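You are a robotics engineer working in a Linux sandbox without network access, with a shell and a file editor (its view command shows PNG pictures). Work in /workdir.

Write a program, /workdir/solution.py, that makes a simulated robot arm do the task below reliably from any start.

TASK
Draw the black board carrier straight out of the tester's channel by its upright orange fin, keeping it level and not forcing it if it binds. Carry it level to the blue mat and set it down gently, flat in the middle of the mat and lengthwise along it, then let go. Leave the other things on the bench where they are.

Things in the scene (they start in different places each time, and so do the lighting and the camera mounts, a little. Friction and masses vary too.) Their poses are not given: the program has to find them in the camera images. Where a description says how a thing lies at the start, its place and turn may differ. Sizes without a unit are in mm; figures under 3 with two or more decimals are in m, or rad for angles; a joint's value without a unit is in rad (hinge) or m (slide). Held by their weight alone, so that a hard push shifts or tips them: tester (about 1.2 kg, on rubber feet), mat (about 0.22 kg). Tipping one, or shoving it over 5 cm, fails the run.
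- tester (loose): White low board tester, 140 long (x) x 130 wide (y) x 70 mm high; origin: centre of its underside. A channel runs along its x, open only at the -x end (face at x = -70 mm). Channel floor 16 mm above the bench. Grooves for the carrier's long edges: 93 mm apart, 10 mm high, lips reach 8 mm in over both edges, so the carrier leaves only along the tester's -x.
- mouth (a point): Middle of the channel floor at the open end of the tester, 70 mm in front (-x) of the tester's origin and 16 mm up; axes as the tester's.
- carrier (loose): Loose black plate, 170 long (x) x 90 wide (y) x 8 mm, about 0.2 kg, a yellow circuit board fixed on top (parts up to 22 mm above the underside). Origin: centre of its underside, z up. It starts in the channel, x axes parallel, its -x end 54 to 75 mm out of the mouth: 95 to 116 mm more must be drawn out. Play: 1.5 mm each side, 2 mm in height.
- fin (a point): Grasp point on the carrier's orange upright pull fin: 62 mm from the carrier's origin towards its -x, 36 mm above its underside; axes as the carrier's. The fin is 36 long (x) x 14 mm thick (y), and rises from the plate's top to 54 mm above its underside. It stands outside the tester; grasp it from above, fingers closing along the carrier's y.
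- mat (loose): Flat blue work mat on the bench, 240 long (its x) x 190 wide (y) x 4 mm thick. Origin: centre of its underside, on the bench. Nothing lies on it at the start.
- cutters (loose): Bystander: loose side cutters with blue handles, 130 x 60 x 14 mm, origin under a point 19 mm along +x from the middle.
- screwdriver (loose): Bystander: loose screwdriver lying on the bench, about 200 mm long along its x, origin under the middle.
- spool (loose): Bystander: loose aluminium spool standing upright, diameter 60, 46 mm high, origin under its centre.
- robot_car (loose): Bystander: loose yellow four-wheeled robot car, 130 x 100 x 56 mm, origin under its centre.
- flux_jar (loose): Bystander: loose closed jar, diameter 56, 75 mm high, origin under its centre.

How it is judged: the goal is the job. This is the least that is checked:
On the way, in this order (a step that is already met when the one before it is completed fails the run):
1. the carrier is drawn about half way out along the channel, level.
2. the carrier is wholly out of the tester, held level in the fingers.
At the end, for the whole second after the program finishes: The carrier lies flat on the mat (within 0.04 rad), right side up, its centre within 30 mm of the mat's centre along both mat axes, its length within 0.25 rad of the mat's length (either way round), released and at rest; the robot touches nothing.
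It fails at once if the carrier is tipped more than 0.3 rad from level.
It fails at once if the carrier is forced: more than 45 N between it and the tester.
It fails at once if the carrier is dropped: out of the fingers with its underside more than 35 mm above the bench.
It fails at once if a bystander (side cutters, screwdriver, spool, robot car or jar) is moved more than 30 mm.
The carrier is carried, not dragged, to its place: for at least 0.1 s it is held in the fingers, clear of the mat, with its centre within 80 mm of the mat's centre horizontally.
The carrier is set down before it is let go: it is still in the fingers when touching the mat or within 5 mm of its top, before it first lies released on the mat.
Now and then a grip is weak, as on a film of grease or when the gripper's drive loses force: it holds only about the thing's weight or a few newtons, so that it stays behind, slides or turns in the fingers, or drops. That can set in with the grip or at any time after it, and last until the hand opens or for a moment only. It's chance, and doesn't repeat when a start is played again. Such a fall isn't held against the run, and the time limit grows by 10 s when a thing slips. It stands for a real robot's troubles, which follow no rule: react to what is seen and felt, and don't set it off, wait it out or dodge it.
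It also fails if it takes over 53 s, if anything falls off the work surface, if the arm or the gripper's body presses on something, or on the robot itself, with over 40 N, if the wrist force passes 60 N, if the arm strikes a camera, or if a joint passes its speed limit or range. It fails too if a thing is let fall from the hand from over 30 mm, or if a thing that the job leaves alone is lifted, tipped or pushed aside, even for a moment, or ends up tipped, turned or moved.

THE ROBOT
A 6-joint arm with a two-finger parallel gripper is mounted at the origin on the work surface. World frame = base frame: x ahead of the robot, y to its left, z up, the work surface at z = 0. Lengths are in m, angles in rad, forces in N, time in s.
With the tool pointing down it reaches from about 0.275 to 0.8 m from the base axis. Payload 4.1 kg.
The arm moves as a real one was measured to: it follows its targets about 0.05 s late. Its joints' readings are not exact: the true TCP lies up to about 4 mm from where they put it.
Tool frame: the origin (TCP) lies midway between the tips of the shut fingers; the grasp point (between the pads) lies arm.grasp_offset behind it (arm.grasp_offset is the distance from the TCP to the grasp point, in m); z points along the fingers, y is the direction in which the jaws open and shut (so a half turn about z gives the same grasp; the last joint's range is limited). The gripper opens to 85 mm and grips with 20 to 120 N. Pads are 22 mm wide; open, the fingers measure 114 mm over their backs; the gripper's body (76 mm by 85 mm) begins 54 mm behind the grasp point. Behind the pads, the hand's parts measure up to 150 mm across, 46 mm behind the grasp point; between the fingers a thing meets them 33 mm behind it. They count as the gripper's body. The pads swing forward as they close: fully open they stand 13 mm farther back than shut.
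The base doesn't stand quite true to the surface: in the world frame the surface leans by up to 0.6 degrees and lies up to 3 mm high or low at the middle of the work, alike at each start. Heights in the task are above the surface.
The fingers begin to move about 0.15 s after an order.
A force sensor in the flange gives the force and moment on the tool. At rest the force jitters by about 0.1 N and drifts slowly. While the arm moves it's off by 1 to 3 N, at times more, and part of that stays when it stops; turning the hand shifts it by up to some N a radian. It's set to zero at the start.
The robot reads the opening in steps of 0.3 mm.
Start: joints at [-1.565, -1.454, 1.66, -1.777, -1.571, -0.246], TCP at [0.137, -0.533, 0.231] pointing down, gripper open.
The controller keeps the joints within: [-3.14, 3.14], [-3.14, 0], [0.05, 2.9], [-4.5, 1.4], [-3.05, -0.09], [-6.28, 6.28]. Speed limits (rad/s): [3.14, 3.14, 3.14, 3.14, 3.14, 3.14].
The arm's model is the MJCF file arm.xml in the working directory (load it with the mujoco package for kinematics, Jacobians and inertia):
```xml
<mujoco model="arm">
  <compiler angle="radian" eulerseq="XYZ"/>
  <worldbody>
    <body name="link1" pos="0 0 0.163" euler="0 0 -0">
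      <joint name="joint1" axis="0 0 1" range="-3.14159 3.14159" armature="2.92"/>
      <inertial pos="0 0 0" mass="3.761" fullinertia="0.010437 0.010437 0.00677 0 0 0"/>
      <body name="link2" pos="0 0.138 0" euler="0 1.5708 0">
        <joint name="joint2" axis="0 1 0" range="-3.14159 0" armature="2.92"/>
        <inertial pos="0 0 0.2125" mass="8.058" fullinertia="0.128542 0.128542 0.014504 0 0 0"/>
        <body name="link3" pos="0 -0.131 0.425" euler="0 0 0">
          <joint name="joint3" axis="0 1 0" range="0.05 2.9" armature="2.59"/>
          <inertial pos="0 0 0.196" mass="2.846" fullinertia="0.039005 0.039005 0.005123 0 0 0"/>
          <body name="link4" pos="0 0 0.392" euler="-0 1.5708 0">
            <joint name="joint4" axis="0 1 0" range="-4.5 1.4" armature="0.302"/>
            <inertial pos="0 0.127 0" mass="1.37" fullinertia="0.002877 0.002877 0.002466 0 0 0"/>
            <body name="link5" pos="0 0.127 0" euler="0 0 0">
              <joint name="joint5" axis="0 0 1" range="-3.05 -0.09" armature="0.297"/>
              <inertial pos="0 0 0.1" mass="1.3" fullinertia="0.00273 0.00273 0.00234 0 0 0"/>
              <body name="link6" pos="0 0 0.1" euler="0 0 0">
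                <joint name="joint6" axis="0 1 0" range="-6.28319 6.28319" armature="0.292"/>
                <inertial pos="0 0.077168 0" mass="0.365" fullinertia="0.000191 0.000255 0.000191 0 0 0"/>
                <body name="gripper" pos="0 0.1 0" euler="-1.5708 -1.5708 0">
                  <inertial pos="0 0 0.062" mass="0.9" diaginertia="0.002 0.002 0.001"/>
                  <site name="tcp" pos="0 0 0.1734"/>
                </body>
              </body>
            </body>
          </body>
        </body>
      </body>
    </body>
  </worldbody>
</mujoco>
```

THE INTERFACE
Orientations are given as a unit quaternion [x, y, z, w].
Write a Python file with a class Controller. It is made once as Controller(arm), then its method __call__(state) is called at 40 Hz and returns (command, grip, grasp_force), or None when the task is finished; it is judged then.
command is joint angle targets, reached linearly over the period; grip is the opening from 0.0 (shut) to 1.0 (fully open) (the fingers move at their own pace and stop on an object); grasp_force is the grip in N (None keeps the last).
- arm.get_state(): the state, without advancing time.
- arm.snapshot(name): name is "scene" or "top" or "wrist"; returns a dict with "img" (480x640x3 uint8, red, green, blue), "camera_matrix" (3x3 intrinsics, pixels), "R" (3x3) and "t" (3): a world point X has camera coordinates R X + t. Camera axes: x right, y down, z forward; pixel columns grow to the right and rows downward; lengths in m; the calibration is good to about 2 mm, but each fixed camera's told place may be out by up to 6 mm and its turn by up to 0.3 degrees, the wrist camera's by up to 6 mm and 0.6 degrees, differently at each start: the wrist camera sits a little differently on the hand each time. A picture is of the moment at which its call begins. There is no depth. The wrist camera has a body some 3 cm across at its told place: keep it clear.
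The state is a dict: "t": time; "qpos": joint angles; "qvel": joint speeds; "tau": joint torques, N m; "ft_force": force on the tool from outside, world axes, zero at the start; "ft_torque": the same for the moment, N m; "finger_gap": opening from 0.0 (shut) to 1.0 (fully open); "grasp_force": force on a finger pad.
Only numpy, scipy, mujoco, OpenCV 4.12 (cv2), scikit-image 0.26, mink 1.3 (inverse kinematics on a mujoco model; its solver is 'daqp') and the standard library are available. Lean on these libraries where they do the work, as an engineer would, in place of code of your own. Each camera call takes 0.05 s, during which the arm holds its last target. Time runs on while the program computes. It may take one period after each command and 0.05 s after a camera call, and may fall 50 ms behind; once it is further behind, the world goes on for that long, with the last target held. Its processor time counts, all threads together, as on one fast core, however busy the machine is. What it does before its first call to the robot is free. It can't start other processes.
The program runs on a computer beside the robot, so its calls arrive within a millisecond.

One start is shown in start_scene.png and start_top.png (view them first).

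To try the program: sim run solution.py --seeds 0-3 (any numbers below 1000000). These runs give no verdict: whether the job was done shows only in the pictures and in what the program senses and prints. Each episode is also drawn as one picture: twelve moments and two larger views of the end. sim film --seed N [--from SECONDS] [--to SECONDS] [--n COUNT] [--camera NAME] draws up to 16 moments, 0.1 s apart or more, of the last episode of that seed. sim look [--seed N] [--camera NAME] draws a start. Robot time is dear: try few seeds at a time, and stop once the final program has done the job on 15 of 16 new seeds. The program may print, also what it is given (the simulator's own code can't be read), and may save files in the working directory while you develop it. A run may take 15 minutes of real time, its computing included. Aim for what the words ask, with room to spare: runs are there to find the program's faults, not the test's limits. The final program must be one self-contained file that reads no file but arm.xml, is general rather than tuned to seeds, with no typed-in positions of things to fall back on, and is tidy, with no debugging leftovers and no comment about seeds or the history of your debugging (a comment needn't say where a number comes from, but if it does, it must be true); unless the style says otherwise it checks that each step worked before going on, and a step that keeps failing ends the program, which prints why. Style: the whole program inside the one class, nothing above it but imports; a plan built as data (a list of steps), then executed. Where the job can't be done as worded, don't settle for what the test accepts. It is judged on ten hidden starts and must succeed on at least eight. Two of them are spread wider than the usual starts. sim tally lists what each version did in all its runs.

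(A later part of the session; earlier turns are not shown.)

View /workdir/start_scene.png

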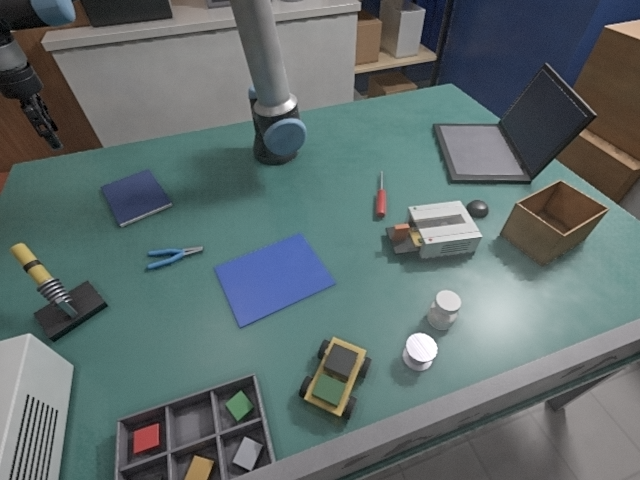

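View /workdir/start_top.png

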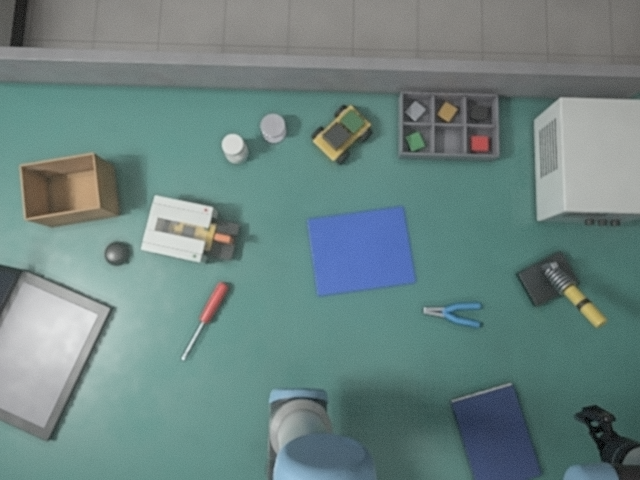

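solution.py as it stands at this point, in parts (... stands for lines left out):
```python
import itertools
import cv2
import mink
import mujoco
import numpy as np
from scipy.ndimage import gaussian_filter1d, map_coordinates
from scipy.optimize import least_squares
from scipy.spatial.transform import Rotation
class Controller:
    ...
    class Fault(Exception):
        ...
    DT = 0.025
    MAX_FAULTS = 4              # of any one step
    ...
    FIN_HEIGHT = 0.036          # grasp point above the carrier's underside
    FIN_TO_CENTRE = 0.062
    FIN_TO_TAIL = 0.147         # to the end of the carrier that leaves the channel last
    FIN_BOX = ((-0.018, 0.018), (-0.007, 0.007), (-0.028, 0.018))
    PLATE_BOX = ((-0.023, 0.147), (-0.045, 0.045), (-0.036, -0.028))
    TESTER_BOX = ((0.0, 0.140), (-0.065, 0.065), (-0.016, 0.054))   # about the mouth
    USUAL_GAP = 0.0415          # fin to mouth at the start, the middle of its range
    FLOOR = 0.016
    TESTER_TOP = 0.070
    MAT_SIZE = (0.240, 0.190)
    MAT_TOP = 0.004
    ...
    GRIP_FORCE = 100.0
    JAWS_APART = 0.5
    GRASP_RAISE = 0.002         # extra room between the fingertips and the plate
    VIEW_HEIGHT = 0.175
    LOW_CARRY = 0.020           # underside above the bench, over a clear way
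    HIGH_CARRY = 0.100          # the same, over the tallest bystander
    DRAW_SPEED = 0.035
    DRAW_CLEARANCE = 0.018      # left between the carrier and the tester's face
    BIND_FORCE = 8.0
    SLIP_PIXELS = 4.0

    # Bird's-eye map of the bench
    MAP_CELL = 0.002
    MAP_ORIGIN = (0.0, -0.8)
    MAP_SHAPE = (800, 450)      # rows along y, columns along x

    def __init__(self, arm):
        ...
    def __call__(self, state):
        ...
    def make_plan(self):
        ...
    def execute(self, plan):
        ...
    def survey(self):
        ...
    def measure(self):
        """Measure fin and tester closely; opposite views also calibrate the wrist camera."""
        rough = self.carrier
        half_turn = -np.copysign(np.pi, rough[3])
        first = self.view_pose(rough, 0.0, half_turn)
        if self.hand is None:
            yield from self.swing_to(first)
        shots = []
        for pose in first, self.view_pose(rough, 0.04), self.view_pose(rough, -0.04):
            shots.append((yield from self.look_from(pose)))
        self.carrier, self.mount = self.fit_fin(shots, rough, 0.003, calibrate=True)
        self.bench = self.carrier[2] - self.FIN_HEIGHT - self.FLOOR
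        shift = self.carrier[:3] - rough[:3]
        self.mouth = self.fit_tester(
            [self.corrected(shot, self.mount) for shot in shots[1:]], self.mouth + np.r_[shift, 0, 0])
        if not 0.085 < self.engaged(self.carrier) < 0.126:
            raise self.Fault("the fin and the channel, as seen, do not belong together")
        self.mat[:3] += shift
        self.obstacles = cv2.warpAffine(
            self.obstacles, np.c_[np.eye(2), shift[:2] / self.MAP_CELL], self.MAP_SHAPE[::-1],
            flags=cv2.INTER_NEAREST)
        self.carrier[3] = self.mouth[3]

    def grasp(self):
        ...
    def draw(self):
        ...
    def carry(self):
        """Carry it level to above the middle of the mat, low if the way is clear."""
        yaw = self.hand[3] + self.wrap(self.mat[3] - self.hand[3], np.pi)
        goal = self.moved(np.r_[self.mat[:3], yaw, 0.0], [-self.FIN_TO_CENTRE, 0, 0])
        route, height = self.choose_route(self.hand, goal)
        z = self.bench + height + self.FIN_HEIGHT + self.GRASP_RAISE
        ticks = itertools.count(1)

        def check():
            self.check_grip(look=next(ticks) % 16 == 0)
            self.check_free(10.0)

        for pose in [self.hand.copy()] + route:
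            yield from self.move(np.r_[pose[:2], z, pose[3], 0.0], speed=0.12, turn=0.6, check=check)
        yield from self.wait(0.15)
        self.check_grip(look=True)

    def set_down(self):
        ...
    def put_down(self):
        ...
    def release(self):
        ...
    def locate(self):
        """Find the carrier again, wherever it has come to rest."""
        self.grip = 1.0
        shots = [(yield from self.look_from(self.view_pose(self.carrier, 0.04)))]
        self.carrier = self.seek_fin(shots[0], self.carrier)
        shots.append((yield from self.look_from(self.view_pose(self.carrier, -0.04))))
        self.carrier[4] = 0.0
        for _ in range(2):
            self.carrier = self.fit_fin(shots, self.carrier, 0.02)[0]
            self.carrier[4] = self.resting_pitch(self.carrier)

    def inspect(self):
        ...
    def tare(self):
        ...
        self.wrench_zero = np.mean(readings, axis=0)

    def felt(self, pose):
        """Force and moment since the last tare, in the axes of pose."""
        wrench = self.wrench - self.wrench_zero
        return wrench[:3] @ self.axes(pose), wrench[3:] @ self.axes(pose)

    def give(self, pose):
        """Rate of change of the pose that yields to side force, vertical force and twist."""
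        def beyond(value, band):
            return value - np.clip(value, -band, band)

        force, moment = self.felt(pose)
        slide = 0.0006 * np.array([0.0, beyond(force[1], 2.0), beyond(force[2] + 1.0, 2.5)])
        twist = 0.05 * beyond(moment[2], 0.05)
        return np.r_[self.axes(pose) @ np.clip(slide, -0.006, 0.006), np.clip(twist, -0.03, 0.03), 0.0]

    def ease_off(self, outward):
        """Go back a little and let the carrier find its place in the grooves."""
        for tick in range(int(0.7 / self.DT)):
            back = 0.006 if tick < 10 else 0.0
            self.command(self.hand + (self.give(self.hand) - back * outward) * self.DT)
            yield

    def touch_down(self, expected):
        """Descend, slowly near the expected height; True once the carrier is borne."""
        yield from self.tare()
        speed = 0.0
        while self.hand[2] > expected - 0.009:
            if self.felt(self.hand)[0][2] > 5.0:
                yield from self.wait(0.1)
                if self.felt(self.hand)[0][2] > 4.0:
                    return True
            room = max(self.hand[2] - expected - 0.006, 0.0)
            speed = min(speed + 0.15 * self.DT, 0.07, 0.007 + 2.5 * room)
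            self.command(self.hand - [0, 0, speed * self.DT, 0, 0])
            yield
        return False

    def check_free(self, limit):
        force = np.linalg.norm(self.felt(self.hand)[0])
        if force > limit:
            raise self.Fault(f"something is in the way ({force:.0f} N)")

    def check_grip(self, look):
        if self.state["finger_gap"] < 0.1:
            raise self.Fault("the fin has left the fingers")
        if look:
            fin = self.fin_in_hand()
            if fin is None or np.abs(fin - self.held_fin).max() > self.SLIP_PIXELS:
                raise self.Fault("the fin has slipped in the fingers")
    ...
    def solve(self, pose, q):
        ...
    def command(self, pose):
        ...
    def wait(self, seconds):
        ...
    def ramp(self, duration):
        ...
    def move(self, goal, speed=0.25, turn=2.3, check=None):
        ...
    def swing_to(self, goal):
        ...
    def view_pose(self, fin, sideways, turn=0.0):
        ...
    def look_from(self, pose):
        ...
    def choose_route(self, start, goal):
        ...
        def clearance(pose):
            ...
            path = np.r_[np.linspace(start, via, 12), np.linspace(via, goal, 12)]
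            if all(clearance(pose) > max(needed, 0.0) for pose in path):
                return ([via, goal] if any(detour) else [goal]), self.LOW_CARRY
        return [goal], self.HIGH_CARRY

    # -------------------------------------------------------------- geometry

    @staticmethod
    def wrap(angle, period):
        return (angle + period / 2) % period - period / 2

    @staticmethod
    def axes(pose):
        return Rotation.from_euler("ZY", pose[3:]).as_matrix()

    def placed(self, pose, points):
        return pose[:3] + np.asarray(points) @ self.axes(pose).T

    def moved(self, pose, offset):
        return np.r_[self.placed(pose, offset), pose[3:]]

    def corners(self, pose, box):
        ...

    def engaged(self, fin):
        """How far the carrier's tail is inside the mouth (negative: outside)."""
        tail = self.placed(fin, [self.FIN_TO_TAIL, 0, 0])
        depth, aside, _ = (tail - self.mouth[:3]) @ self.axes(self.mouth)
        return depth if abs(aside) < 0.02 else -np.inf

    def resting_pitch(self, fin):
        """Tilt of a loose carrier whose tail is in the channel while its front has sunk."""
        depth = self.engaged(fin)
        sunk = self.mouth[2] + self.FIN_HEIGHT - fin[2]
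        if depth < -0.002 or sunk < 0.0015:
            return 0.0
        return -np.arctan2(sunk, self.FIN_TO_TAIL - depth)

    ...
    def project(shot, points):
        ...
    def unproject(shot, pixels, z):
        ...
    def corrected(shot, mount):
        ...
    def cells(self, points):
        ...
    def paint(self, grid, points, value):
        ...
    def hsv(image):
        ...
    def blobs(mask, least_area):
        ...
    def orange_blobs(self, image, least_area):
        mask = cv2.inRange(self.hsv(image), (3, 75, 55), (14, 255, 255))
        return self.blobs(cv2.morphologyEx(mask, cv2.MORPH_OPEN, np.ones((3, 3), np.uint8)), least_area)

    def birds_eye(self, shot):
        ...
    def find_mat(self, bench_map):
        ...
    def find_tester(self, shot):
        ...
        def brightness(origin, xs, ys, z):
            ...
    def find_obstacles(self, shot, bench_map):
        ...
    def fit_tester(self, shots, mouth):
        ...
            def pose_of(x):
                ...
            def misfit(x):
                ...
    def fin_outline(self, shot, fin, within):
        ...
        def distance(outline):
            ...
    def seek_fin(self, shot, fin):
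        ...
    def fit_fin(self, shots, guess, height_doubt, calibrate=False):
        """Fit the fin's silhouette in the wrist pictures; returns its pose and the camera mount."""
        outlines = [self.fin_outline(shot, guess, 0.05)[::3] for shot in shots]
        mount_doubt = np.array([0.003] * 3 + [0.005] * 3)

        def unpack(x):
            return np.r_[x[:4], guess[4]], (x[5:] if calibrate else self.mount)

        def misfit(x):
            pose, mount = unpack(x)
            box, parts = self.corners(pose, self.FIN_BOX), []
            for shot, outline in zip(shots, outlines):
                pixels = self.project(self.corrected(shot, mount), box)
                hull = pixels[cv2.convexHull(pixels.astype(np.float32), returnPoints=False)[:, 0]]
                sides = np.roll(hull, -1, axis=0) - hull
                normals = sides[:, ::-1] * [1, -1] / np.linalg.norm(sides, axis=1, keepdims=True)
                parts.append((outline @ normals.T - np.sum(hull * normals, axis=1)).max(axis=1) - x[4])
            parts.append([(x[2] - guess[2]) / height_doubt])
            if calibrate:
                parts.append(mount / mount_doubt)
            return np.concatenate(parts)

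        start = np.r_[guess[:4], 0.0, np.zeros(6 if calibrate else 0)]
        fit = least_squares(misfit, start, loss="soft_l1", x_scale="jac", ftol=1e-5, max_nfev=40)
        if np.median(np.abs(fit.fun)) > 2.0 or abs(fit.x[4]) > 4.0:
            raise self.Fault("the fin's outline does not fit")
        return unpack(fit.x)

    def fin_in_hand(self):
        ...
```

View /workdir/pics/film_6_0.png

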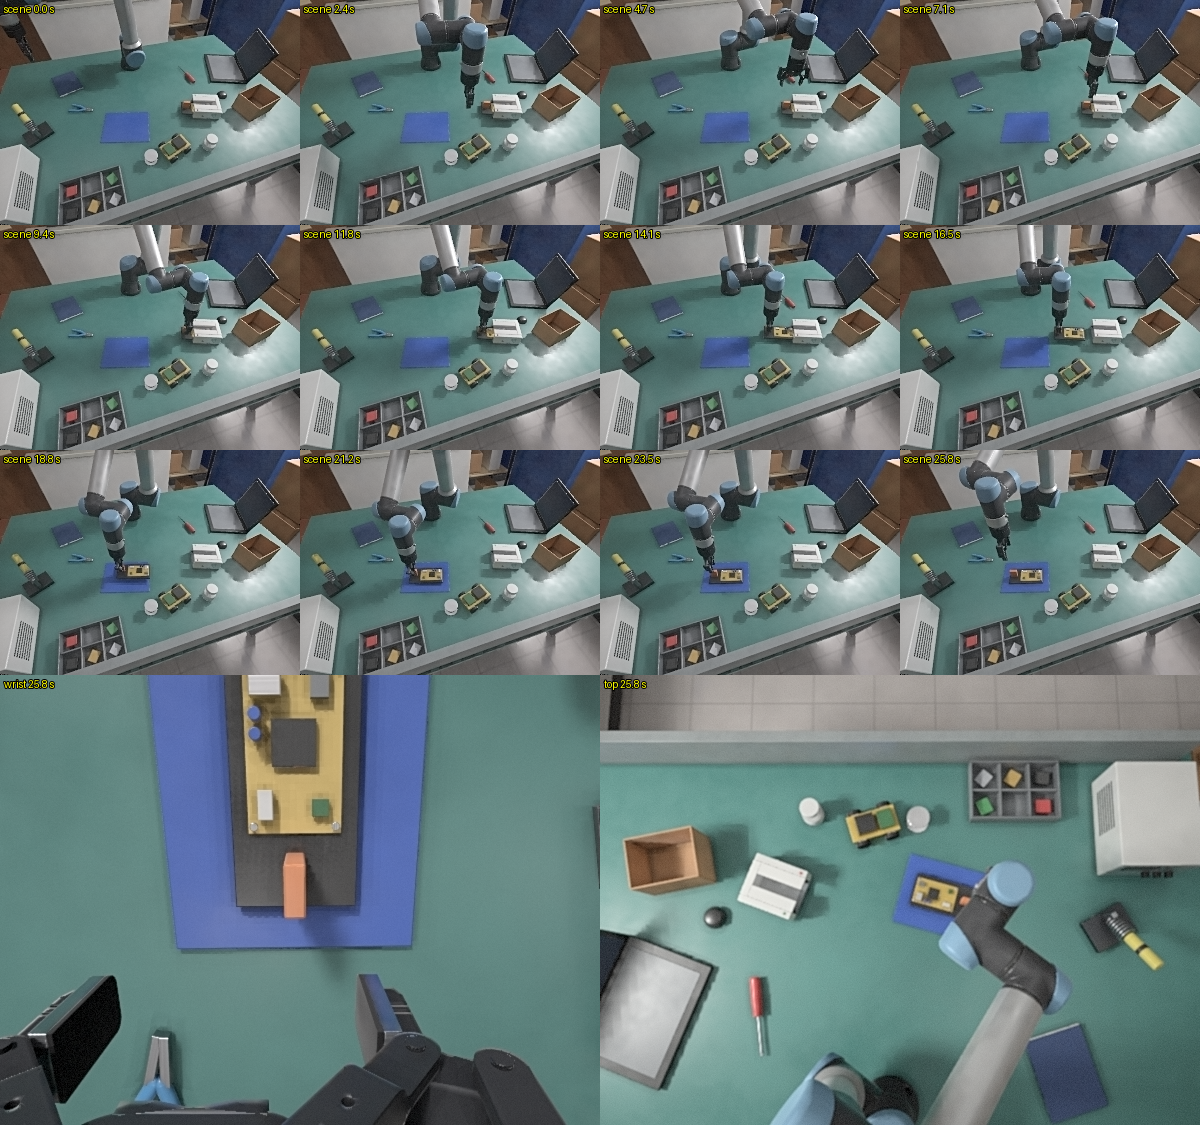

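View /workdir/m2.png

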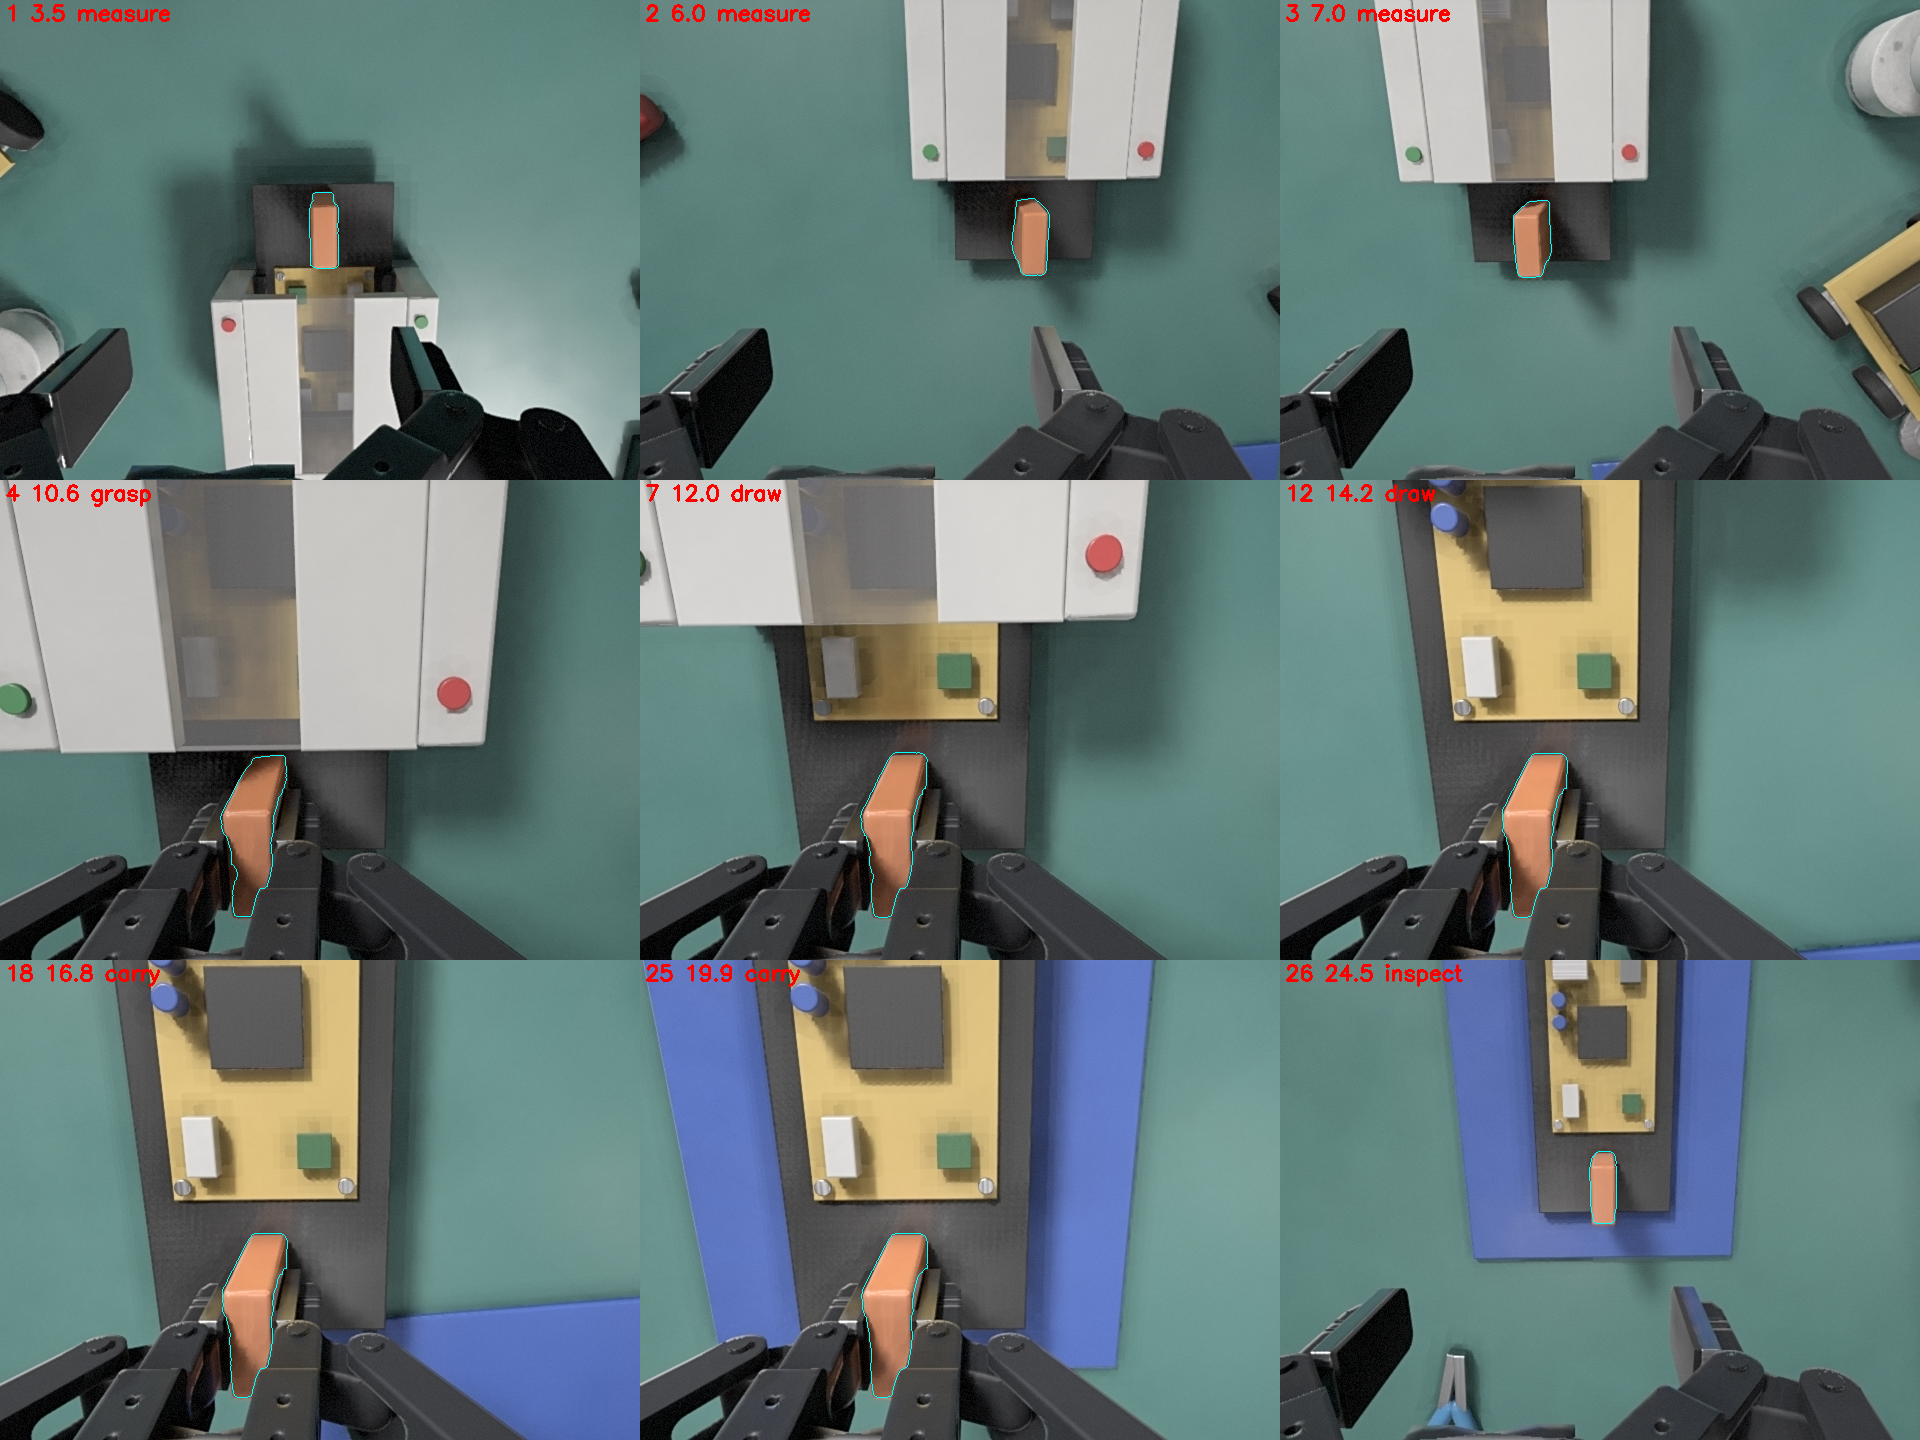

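```bash
cd /workdir; python - <<'E'
s=open('solution.py').read()
def rep(a,b):
    global s
    assert s.count(a)==1,a
    s=s.replace(a,b)
rep("(3, 75, 55), (14, 255, 255)","(3, 85, 40), (14, 255, 255)")
rep("SLIP_PIXELS = 4.0","SLIP_PIXELS = 6.0")
a=s.index("        self.carrier, self.mount = self.fit_fin");b=s.index("        self.mat[:3] += shift")
s=s[:a]+'''        fin, mount, _ = self.fit_fin(shots, rough, 0.003, calibrate=True)
        shift = fin[:3] - rough[:3]
        mouth = self.fit_tester([self.corrected(shot, mount) for shot in shots[1:]],
                                self.mouth + np.r_[shift, 0, 0])
        depth, aside, _ = (mouth[:3] - fin[:3]) @ self.axes(mouth)
        if abs(depth - self.USUAL_GAP) > 0.025 or abs(aside) > 0.006:
            raise self.Fault("the fin and the channel, as seen, do not belong together")
        self.carrier, self.mouth, self.mount = np.r_[fin[:3], mouth[3:]], mouth, mount
        self.bench = mouth[2] - self.FLOOR
        # The overhead camera's error at the fin applies to the rest of its picture too.
'''+s[b:]
rep('''            flags=cv2.INTER_NEAREST)
        self.carrier[3] = self.mouth[3]
''','''            flags=cv2.INTER_NEAREST)
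''')
rep('''        self.carrier[4] = 0.0
        for _ in range(2):
            self.carrier = self.fit_fin(shots, self.carrier, 0.02)[0]
            self.carrier[4] = self.resting_pitch(self.carrier)
''','''        fin, _, flat_cost = self.fit_fin(shots, np.r_[self.carrier[:4], 0.0], 0.02)
        if self.engaged(fin) > -0.008:
            hanging = fin
            for _ in range(2):
                guess = np.r_[hanging[:4], self.hanging_pitch(hanging)]
                hanging, _, cost = self.fit_fin(shots, guess, 0.02)
            if self.engaged(hanging) > 0.004 or cost < flat_cost:
                fin = np.r_[hanging[:3], self.mouth[3], hanging[4]]
        self.carrier = fin
''')
a=s.index("    def resting_pitch");b=s.index("    @staticmethod\n    def project")
s=s[:a]+'''    def hanging_pitch(self, fin):
        """Tilt of a loose carrier that rests on the mouth's edge while its front has sunk."""
        sunk = max(self.mouth[2] + self.FIN_HEIGHT - fin[2], 0.0)
        return -np.arctan2(sunk, np.linalg.norm(fin[:2] - self.mouth[:2]))

'''+s[b:]
rep("        return unpack(fit.x)\n","        return *unpack(fit.x), fit.cost\n")
rep("returns its pose and the camera mount.","returns pose, camera mount and misfit.")
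rep('''            parts.append([(x[2] - guess[2]) / height_doubt])
            if calibrate:
                parts.append(mount / mount_doubt)
            return np.concatenate(parts)
''','''            priors = np.r_[(x[2] - guess[2]) / height_doubt, mount / mount_doubt if calibrate else []]
            # Neighbouring outline pixels err together, so the priors count several times.
            return np.concatenate(parts + [priors] * 8)
''')
a=s.index("    def touch_down");b=s.index("    def check_free")
s=s[:a]+'''    def touch_down(self, expected):
        """Descend, slowly near the expected height; True once the carrier is borne.

        If one end lands first, the hand pitches with it until the carrier lies flat.
        """
        yield from self.tare()
        speed = 0.0
        while self.hand[2] > expected - 0.017:
            force, moment = self.felt(self.hand)
            if force[2] > 4.5:
                yield from self.wait(0.1)
                force, moment = self.felt(self.hand)
                if force[2] > 4.0 and (abs(moment[1]) < 0.09 * force[2] or abs(self.hand[4]) > 0.2):
                    return True
            room = max(self.hand[2] - expected - 0.005, 0.0)
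            speed = min(speed + 0.15 * self.DT, 0.07, 0.005 + 2.5 * room) if force[2] < 6.0 else 0.0
            pitch = np.clip(0.3 * self.beyond(moment[1], 0.25), -0.08, 0.08)
            self.command(self.hand + np.array([0, 0, -speed, 0, pitch]) * self.DT)
            yield
        return False

'''+s[b:]
rep('''        def beyond(value, band):
            return value - np.clip(value, -band, band)

''','')
rep("[0.0, beyond(force[1], 2.0), beyond(force[2] + 1.0, 2.5)]","[0.0, self.beyond(force[1], 2.0), self.beyond(force[2] + 1.0, 2.5)]")
rep("0.05 * beyond(","0.05 * self.beyond(")
rep('''    def give(self, pose):''','''    @staticmethod
    def beyond(value, band):
        return value - np.clip(value, -band, band)

    def give(self, pose):''')
rep('''        if look:
''','''        if self.state["grasp_force"] < 0.3 * self.GRIP_FORCE:
            raise self.Fault("the grip has lost its force")
        if look:
''')
rep('''        ticks = itertools.count(1)
''','''        ticks, start_yaw = itertools.count(1), self.hand[3]
''')
rep("            self.check_free(10.0)\n","            self.check_free(10.0 + 5.0 * abs(self.hand[3] - start_yaw))   # turning shifts the reading\n")
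open('solution.py','w').write(s)
E
mkdir -p looks; for s in $(seq 100 139); do f=$(sim look --seed $s --camera top | cut -d' ' -f2); cp $f looks/$s.png; done
cat > off2.py <<'E'
import pickle,glob,cv2,numpy as np,time
from solution import Controller
np.set_printoptions(precision=4,suppress=True,linewidth=150)
P=[pickle.load(open(f,'rb')) for f in sorted(glob.glob('d/p_*'))]
for p in P:
  for k in 'top','scene':
    c=Controller(None)
    try: print(k,*c.find_tester(p[k]),c.find_mat(c.birds_eye(p[k])))
    except Exception as e: print(k,e)
for f in glob.glob('d/r_*'):
    L,S=pickle.load(open(f,'rb'));c=Controller(None);r,m=c.find_tester(S[0][3]);sh=[x[3] for x in S[1:4]]
    fin,mt,_=c.fit_fin(sh,r,.003,True);print(fin,mt,c.fit_tester([c.corrected(x,mt) for x in sh[1:]],m+np.r_[fin[:3]-r[:3],0,0]))
    print([np.percentile(c.fin_outline(x[3],L[np.searchsorted(L[:,0],x[0]),1:6],.04)[:,1],[3,97]).round().tolist() for x in S[4:-1]])
M=[]
for f in sorted(glob.glob('looks/*')):
    s=dict(P[0]['top'],img=cv2.imread(f)[...,::-1].copy());c=Controller(None)
    bm=c.birds_eye(s);im=cv2.cvtColor(bm,cv2.COLOR_HSV2BGR)
    try:
        c.carrier,c.mouth=c.find_tester(s);c.mat=c.find_mat(bm);c.obstacles=c.find_obstacles(s,bm)
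        st=c.moved(c.carrier,[-c.engaged(c.carrier)-.018,0,0]);yaw=st[3]+c.wrap(c.mat[3]-st[3],np.pi)
        g=c.moved(np.r_[c.mat[:3],yaw,0],[-.062,0,0]);r,h=c.choose_route(st,g)
        if len(r)>1 or h>.05 or not .092<c.engaged(c.carrier)<.119: print(f,c.engaged(c.carrier),len(r),h)
        for po,b in [(c.mouth,c.TESTER_BOX),(st,c.PLATE_BOX)]+[(x,c.PLATE_BOX) for x in r]:
            cv2.polylines(im,[cv2.convexHull(c.cells(c.corners(po,b)).astype(np.int32))],True,(0,255,255),2)
    except Exception as e: print(f,repr(e))
    M.append(cv2.resize(np.rot90(im[150:700,100:],1)[:,::-1],None,fx=.7,fy=.7))
cv2.imwrite('m.png',np.vstack([np.hstack(M[i:i+5]) for i in range(0,40,5)]))
E
python off2.py
```

View /workdir/m.png

```text
top [0.4073 0.2095 0.052  1.2162 0.    ] [0.4248 0.2551 0.016  1.2162 0.    ] [ 0.478  -0.271   0.004   1.5708  0.    ]
scene [0.43   0.1986 0.052  1.2107 0.    ] [0.4298 0.2508 0.016  1.2107 0.    ] [ 0.48   -0.272   0.004   1.5708  0.    ]
top [0.4553 0.1428 0.052  1.6347 0.    ] [0.4539 0.176  0.016  1.6347 0.    ] [ 0.5884 -0.2605  0.004   1.4382  0.    ]
scene [0.4758 0.1354 0.052  1.6329 0.    ] [0.4648 0.174  0.016  1.6329 0.    ] [ 0.5943 -0.2582  0.004   1.4382  0.    ]
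top [0.627  0.0732 0.052  1.4064 0.    ] [0.6317 0.1041 0.016  1.4064 0.    ] [ 0.5106 -0.184   0.004   1.7704  0.    ]
scene [0.6394 0.0725 0.052  1.4101 0.    ] [0.6368 0.1063 0.016  1.4101 0.    ] [ 0.5136 -0.1819  0.004   1.7682  0.    ]
[0.5197 0.1928 0.0535 1.2157 0.    ] [ 0.0012  0.0017 -0.001  -0.0031  0.     -0.0029] [0.5314 0.2252 0.0175 1.2151 0.    ]
[[274.0, 436.0], [275.0, 436.0], [243.0, 436.0], [273.0, 436.0], [273.0, 436.0], [273.0, 436.0], [273.0, 436.0], [273.0, 436.0], [273.0, 436.0], [273.0, 436.0], [273.0, 436.0], [273.0, 436.0], [273.0, 436.0], [273.0, 436.0], [273.0, 436.0], [273.0, 436.0], [273.0, 436.0], [274.0, 436.0], [274.0, 436.0], [273.0, 436.0], [273.0, 436.0], [273.0, 436.0]]
[0.5239 0.1187 0.0512 1.3397 0.    ] [ 0.0007 -0.005   0.0001  0.0011  0.0042 -0.0008] [0.5343 0.1666 0.0152 1.3594 0.    ]
[[252.0, 405.0], [252.0, 406.0], [250.0, 406.0], [250.0, 406.0], [251.0, 405.0], [251.0, 404.0], [250.0, 404.0], [250.0, 405.0], [250.0, 405.0], [250.0, 405.0], [250.0, 405.0], [250.0, 404.0], [250.0, 404.0], [250.0, 404.0], [250.0, 404.0], [250.0, 404.0], [250.0, 405.0], [250.0, 405.0]]
looks/123.png 0.1012153883372853 1 0.1
```

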